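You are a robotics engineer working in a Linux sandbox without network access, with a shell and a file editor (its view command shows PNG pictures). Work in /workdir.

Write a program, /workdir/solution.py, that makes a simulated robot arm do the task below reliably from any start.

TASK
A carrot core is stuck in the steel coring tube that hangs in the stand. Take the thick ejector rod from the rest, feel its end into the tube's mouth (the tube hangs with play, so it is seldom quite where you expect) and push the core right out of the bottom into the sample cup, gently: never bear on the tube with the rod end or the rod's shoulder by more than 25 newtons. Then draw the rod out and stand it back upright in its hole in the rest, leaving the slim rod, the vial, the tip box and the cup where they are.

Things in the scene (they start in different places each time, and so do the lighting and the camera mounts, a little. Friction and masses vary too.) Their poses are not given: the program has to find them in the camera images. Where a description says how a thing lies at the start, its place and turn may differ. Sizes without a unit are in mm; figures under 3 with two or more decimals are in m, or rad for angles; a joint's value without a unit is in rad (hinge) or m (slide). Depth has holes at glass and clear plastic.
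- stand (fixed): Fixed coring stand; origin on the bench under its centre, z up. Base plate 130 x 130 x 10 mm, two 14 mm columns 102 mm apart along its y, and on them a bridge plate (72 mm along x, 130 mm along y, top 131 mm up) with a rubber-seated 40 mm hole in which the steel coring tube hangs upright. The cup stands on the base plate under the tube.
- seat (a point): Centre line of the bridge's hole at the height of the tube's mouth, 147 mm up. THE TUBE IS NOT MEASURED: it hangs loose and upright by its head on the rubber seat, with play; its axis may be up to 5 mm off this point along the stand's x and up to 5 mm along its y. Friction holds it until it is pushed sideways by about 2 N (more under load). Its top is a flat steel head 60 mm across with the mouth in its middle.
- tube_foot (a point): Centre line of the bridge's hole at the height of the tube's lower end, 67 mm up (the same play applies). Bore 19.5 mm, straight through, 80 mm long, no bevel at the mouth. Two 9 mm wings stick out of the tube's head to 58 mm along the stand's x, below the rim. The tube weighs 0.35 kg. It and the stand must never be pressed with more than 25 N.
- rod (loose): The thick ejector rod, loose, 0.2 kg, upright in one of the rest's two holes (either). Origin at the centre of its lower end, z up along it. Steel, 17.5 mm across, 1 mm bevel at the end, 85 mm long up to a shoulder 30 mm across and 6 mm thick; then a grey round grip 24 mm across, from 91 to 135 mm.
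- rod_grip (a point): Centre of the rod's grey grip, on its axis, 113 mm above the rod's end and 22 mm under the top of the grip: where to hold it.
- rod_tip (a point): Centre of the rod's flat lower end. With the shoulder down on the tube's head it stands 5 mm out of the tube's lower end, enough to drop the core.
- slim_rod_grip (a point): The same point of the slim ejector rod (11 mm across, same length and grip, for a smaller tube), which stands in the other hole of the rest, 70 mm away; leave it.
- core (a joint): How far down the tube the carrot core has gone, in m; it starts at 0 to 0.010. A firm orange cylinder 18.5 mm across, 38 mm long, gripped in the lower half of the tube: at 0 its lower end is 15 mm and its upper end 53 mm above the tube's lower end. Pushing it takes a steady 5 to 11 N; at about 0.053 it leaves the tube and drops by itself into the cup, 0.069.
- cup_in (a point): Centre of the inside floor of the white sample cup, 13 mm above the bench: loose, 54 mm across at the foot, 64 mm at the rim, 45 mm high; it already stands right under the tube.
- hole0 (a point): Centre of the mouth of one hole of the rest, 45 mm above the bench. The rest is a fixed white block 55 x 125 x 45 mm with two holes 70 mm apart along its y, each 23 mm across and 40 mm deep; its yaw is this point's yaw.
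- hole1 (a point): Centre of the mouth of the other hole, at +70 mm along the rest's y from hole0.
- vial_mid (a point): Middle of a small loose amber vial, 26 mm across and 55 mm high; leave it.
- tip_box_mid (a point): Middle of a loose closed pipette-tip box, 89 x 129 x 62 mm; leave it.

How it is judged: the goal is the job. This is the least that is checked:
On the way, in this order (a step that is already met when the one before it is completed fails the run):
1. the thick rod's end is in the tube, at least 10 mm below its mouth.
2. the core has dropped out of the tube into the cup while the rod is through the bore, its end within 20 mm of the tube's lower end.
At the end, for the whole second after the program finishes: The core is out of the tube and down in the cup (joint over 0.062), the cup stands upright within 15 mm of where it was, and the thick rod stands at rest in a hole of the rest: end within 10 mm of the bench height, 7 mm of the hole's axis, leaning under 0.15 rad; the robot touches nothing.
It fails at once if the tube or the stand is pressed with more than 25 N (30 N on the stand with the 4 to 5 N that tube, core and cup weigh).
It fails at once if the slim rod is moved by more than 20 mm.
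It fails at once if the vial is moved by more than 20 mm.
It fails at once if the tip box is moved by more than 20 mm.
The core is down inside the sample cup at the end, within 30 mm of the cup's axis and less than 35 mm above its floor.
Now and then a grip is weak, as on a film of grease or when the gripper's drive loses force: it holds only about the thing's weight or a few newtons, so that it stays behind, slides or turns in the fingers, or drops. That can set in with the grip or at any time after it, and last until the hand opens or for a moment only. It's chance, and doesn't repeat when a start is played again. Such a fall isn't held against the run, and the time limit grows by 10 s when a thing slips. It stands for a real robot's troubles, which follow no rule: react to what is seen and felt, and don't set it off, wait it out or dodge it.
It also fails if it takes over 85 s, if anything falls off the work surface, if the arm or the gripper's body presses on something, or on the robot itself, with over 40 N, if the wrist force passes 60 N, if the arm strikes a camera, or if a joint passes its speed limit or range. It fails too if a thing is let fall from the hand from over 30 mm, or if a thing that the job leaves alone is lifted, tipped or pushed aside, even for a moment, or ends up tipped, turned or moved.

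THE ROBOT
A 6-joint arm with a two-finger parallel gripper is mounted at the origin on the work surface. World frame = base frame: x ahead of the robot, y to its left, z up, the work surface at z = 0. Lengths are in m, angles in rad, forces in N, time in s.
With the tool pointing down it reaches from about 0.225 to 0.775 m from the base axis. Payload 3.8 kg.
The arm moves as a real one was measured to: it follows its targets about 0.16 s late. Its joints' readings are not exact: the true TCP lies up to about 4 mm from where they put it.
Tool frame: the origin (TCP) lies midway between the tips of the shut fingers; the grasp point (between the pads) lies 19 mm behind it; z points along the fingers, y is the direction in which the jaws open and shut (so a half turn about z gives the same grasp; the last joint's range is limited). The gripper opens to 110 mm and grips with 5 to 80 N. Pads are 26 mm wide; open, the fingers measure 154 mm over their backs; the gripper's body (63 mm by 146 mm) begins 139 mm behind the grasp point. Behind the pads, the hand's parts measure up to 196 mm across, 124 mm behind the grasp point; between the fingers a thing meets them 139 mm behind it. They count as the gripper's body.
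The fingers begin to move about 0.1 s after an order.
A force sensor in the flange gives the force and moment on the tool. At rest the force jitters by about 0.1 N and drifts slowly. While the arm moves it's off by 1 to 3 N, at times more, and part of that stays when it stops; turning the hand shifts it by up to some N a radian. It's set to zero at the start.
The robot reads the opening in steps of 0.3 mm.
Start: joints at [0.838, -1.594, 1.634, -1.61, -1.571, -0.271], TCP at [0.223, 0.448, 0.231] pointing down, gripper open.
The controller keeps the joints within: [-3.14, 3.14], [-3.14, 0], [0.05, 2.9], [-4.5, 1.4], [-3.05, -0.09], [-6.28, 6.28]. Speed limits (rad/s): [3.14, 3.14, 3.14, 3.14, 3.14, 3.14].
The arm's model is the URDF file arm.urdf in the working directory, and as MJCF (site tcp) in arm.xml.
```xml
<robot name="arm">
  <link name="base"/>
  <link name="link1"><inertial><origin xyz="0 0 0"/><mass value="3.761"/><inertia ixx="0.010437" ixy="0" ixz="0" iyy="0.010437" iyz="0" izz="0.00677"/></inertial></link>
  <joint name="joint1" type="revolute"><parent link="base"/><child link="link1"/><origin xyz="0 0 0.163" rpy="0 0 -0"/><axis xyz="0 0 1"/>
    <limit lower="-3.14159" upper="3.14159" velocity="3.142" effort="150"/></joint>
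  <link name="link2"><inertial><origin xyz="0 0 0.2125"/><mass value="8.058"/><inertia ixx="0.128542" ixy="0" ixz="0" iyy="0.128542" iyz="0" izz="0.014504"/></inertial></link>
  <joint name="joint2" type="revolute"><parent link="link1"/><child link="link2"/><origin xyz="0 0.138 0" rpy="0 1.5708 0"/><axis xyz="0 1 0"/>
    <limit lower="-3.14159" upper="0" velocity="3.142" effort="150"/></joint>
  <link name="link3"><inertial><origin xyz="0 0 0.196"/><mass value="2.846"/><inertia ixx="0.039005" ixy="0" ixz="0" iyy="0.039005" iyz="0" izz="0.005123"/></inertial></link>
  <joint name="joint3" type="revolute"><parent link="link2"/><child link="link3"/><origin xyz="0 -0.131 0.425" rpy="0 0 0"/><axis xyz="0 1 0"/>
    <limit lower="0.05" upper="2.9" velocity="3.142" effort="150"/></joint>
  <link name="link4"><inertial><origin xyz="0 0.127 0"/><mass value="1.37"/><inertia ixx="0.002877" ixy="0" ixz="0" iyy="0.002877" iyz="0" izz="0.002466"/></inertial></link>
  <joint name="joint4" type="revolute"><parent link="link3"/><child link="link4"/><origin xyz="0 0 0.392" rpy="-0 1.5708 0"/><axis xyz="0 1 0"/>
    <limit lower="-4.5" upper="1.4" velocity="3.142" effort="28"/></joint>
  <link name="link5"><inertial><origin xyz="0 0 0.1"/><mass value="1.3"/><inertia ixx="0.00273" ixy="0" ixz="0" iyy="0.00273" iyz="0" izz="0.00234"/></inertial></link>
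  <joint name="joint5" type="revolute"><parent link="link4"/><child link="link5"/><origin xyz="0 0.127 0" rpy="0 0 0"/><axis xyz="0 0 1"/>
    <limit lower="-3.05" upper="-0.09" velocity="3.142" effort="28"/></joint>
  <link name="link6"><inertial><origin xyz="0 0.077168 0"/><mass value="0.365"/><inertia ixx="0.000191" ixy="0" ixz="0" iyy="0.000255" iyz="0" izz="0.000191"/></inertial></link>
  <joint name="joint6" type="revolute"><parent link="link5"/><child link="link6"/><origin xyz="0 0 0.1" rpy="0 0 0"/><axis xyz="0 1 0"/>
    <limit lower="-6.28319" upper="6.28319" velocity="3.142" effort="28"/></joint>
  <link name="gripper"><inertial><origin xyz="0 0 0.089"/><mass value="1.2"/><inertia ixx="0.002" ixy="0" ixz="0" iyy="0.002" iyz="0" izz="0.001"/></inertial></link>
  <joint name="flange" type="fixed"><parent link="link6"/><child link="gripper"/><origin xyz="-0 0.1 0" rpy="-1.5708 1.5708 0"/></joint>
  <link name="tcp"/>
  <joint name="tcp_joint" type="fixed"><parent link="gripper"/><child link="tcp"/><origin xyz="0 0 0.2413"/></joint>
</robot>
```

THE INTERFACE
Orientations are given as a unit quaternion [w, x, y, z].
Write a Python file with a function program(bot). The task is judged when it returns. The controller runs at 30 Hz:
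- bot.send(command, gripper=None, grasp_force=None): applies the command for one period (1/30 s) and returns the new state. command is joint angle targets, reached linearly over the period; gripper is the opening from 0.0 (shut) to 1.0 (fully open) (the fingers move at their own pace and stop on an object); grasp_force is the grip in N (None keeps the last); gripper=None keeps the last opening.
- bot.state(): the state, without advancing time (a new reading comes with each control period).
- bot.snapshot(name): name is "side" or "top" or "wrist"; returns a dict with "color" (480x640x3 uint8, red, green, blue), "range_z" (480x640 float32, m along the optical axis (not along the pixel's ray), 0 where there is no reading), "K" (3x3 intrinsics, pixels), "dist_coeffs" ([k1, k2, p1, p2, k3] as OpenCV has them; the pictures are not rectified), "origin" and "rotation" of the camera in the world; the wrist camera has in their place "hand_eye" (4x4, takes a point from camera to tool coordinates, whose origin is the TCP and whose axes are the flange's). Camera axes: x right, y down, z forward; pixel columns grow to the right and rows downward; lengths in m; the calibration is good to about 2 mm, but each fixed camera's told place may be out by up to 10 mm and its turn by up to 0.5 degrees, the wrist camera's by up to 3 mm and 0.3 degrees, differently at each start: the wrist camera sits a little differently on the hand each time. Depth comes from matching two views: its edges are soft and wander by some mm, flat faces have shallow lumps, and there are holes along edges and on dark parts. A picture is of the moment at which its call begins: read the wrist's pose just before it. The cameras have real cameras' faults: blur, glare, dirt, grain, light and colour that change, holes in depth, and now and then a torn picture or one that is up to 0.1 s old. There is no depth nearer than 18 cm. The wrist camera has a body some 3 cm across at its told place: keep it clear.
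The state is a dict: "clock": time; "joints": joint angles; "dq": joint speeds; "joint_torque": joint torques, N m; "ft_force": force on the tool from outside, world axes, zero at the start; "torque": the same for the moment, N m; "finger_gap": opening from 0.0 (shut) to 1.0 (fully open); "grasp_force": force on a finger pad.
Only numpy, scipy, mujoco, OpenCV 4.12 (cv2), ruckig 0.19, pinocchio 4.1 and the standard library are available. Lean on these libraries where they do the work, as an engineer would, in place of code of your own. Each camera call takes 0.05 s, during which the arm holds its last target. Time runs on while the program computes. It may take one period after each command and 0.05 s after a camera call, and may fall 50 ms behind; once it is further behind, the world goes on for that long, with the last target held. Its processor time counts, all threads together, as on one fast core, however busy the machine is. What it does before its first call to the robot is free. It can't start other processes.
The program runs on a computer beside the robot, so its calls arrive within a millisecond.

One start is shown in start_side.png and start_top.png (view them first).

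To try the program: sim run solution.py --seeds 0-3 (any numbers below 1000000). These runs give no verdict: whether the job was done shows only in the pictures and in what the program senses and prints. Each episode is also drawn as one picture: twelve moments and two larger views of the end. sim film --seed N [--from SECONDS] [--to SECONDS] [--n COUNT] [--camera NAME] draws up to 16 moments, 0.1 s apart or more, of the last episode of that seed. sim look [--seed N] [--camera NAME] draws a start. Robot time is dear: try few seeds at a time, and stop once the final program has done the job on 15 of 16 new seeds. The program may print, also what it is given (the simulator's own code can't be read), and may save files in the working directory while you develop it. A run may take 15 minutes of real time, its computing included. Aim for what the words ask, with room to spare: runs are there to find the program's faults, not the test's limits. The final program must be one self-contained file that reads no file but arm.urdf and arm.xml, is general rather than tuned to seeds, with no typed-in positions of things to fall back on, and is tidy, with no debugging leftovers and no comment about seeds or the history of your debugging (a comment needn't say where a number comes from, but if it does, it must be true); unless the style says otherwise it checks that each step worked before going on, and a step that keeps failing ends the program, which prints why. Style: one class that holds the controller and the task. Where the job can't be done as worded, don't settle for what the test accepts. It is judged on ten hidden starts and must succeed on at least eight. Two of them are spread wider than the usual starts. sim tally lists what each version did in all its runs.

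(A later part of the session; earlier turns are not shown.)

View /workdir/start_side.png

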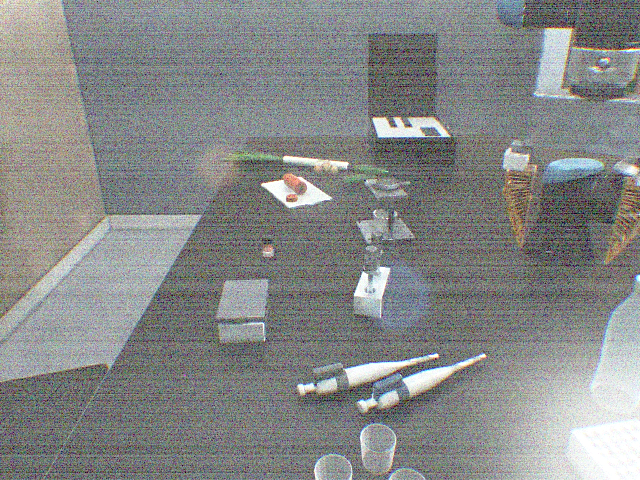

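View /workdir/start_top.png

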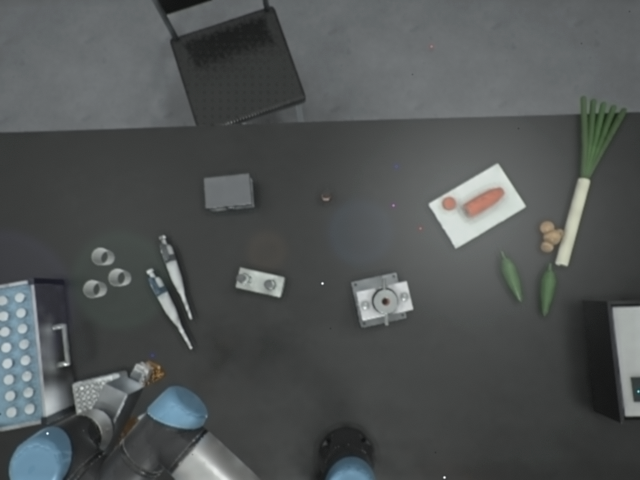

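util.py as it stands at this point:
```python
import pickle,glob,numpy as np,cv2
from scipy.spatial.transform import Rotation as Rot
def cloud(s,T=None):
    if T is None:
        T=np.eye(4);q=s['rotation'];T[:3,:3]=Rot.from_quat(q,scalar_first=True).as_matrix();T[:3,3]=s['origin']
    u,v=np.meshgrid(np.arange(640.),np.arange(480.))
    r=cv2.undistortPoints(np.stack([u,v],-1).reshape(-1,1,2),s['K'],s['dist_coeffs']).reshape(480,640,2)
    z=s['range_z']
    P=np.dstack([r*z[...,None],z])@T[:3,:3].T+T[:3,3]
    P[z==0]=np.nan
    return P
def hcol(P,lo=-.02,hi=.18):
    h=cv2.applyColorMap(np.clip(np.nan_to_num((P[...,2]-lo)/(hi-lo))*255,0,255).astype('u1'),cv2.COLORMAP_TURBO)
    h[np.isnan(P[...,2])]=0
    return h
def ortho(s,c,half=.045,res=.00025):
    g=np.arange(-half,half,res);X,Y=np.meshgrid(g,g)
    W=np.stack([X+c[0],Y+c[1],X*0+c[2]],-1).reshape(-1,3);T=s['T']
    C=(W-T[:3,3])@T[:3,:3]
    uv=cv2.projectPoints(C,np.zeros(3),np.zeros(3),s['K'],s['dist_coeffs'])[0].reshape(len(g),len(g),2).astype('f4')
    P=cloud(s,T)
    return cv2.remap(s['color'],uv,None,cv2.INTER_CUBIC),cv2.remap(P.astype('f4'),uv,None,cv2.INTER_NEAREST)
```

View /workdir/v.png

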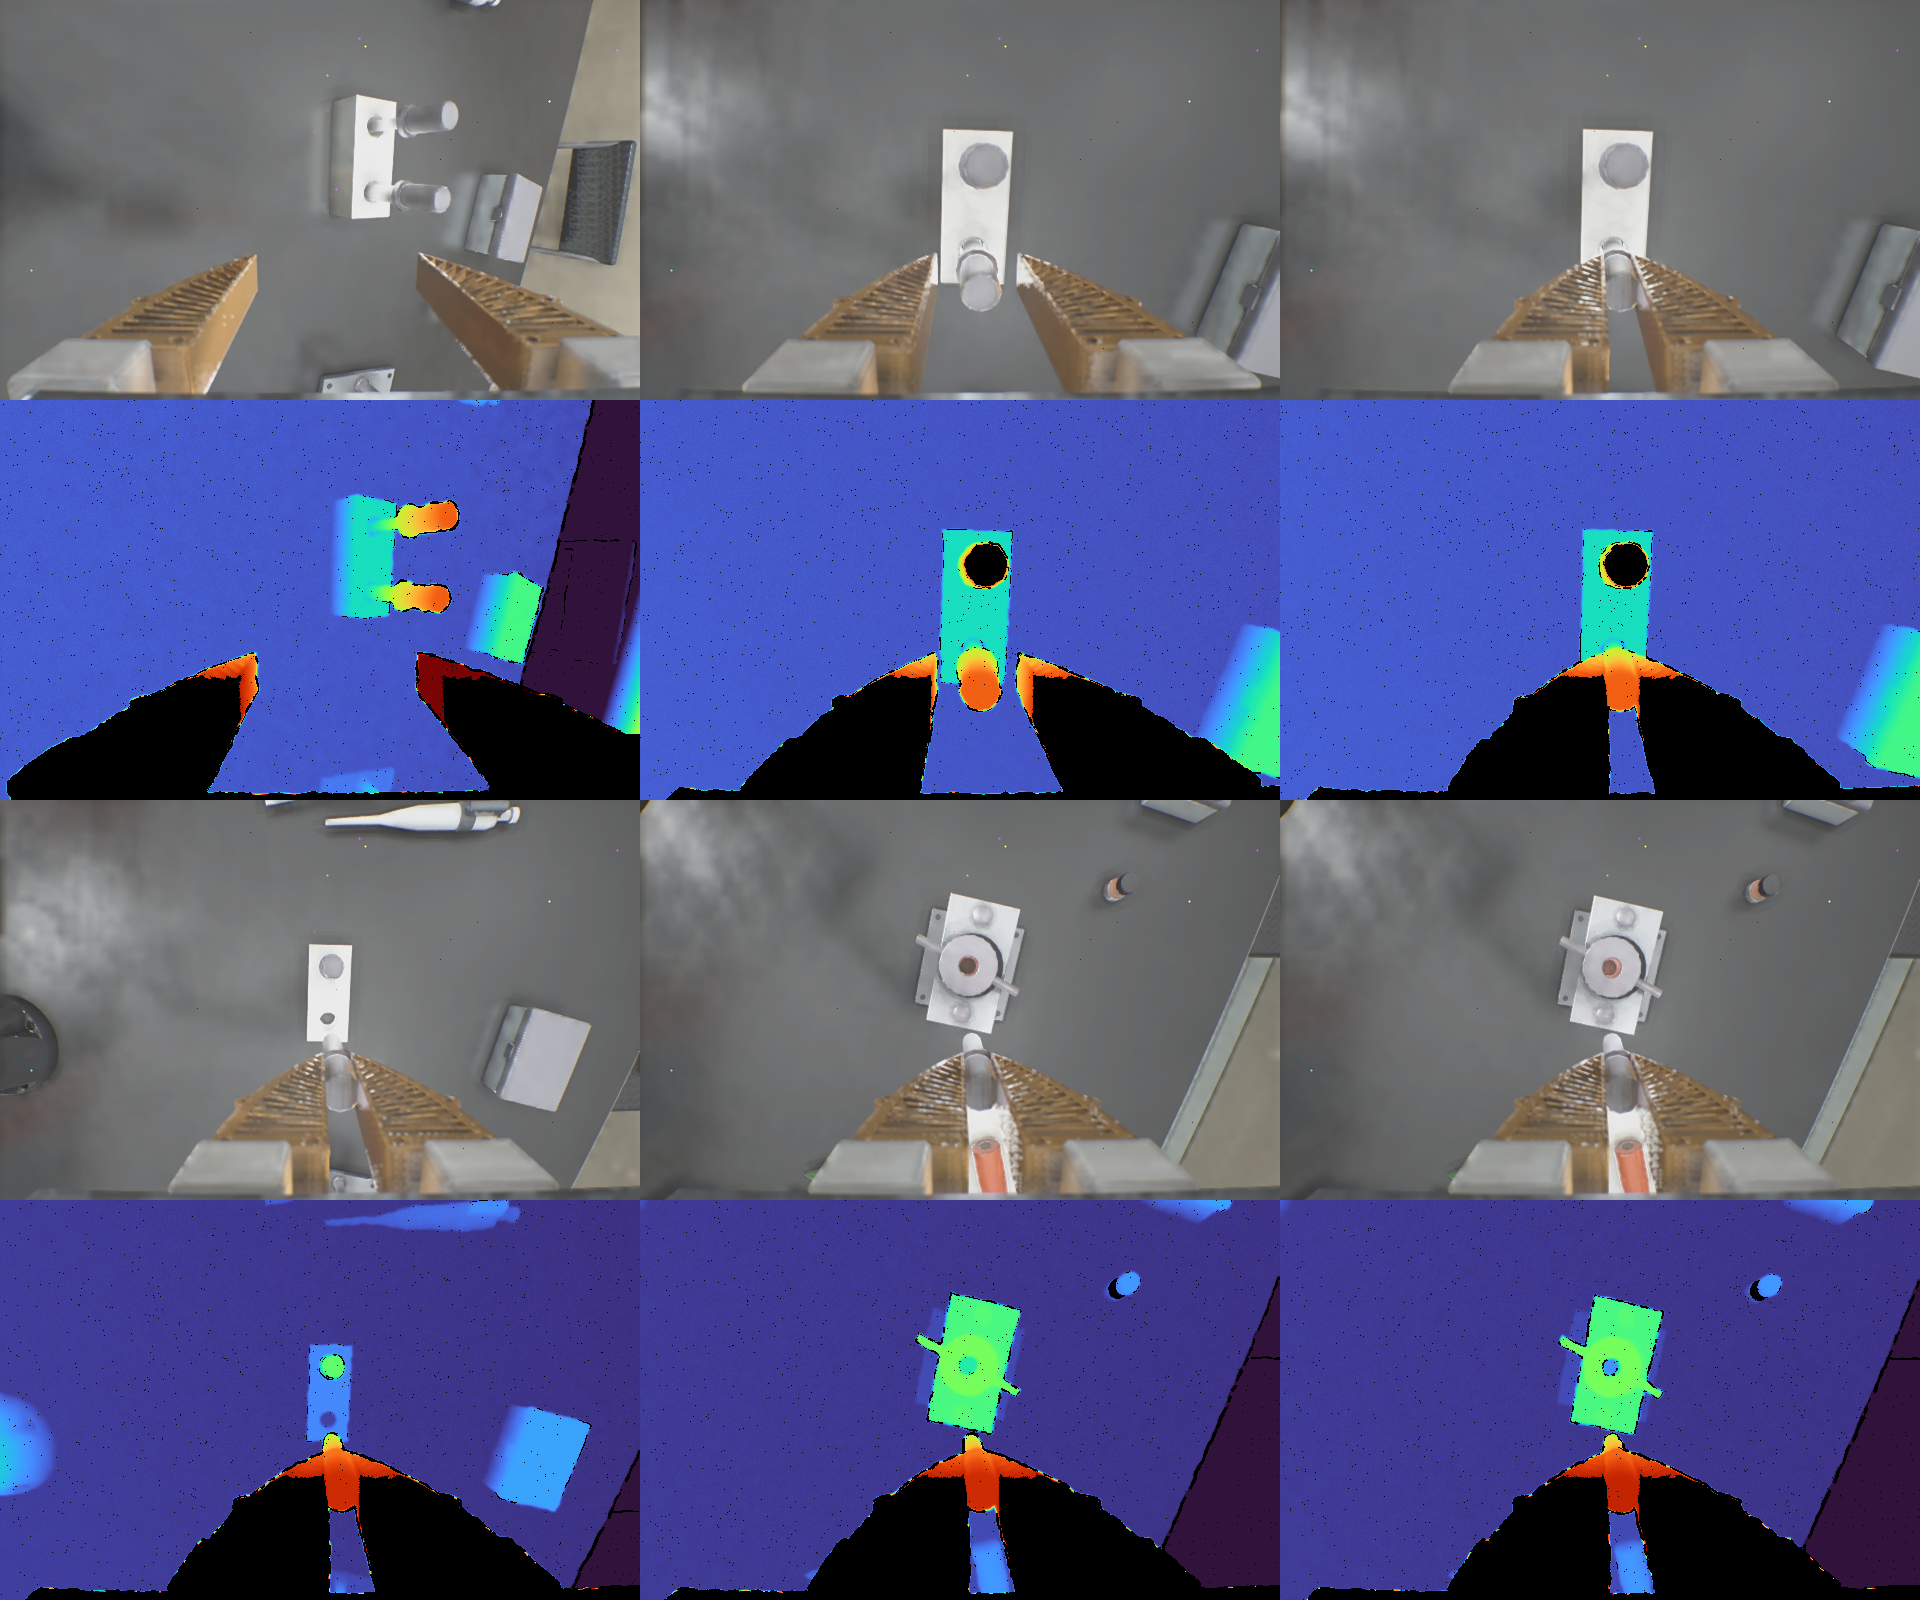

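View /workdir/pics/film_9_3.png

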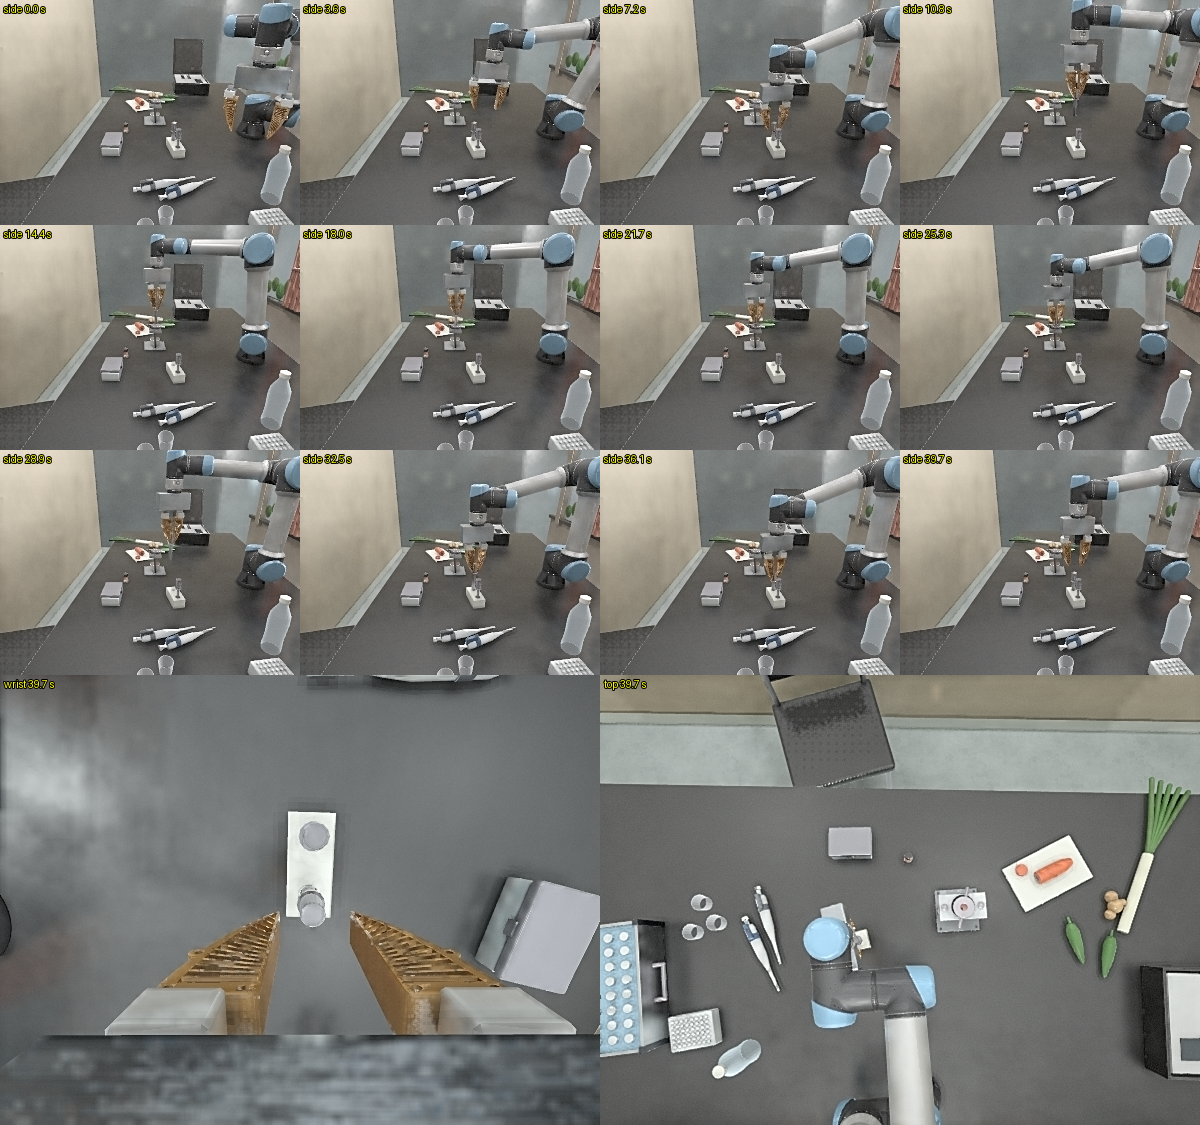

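```bash
cd /workdir; python -c "import matplotlib" ; cat >> util.py <<'E'
def scat(pts,i,j,ci,cj,sc=4,w=300,h=700,flip=1):
    im=np.zeros((h,w,3),'u1')
    for k in range(-200,200,10):
        cv2.line(im,(int(w/2+(k-ci)*sc),0),(int(w/2+(k-ci)*sc),h),(90,40,40) if k else (0,0,160));cv2.line(im,(0,int(h/2+flip*(k-cj)*sc)),(w,int(h/2+flip*(k-cj)*sc)),(90,40,40) if k else (0,0,160))
    for p in pts*1e3: cv2.circle(im,(int(w/2+(p[i]-ci)*sc),int(h/2+flip*(p[j]-cj)*sc)),1,(255,255,255),-1)
    return im
E
python - <<'E'
from util import *
sh,L,x,t=pickle.load(open(sorted(glob.glob('data/c2*'))[-1],'rb'))
a=[]
for n in('held2','stand','after'):
    P=np.concatenate([cloud(s,s['hand_eye']).reshape(-1,3) for s in sh[n]]);P=P[(P[:,2]<.12)&(abs(P[:,1])<.03)]
    a+=[scat(P[abs(P[:,1])<.004],0,2,0,30),scat(P,1,2,0,30)]
b=[]
for c in([0.45706313, 0.17836672],[0.43940305, 0.24455971]):
    s=sh['obl'][0];P=np.concatenate([cloud(s,s['T']).reshape(-1,3) for s in sh['obl']]);P[:,:2]-=c
    v=np.r_[c-s['T'][:2,3],0];v/=np.linalg.norm(v);P=P@np.c_[v,np.cross([0,0,1],v),[0,0,1]]
    P=P[np.hypot(P[:,0],P[:,1])<.03]
    b+=[scat(P[abs(P[:,1])<.004],0,2,0,80,flip=-1),scat(P[P[:,0]<.002],1,2,0,80,flip=-1),scat(P[(P[:,2]>.052)&(P[:,2]<.075)],0,1,0,0)]
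cv2.imwrite('v.png',np.vstack([np.hstack(a),np.hstack(b)]))
E
```

View /workdir/v.png

```text
Traceback (most recent call last):
  File "<string>", line 1, in <module>
    import matplotlib
ModuleNotFoundError: No module named 'matplotlib'
```

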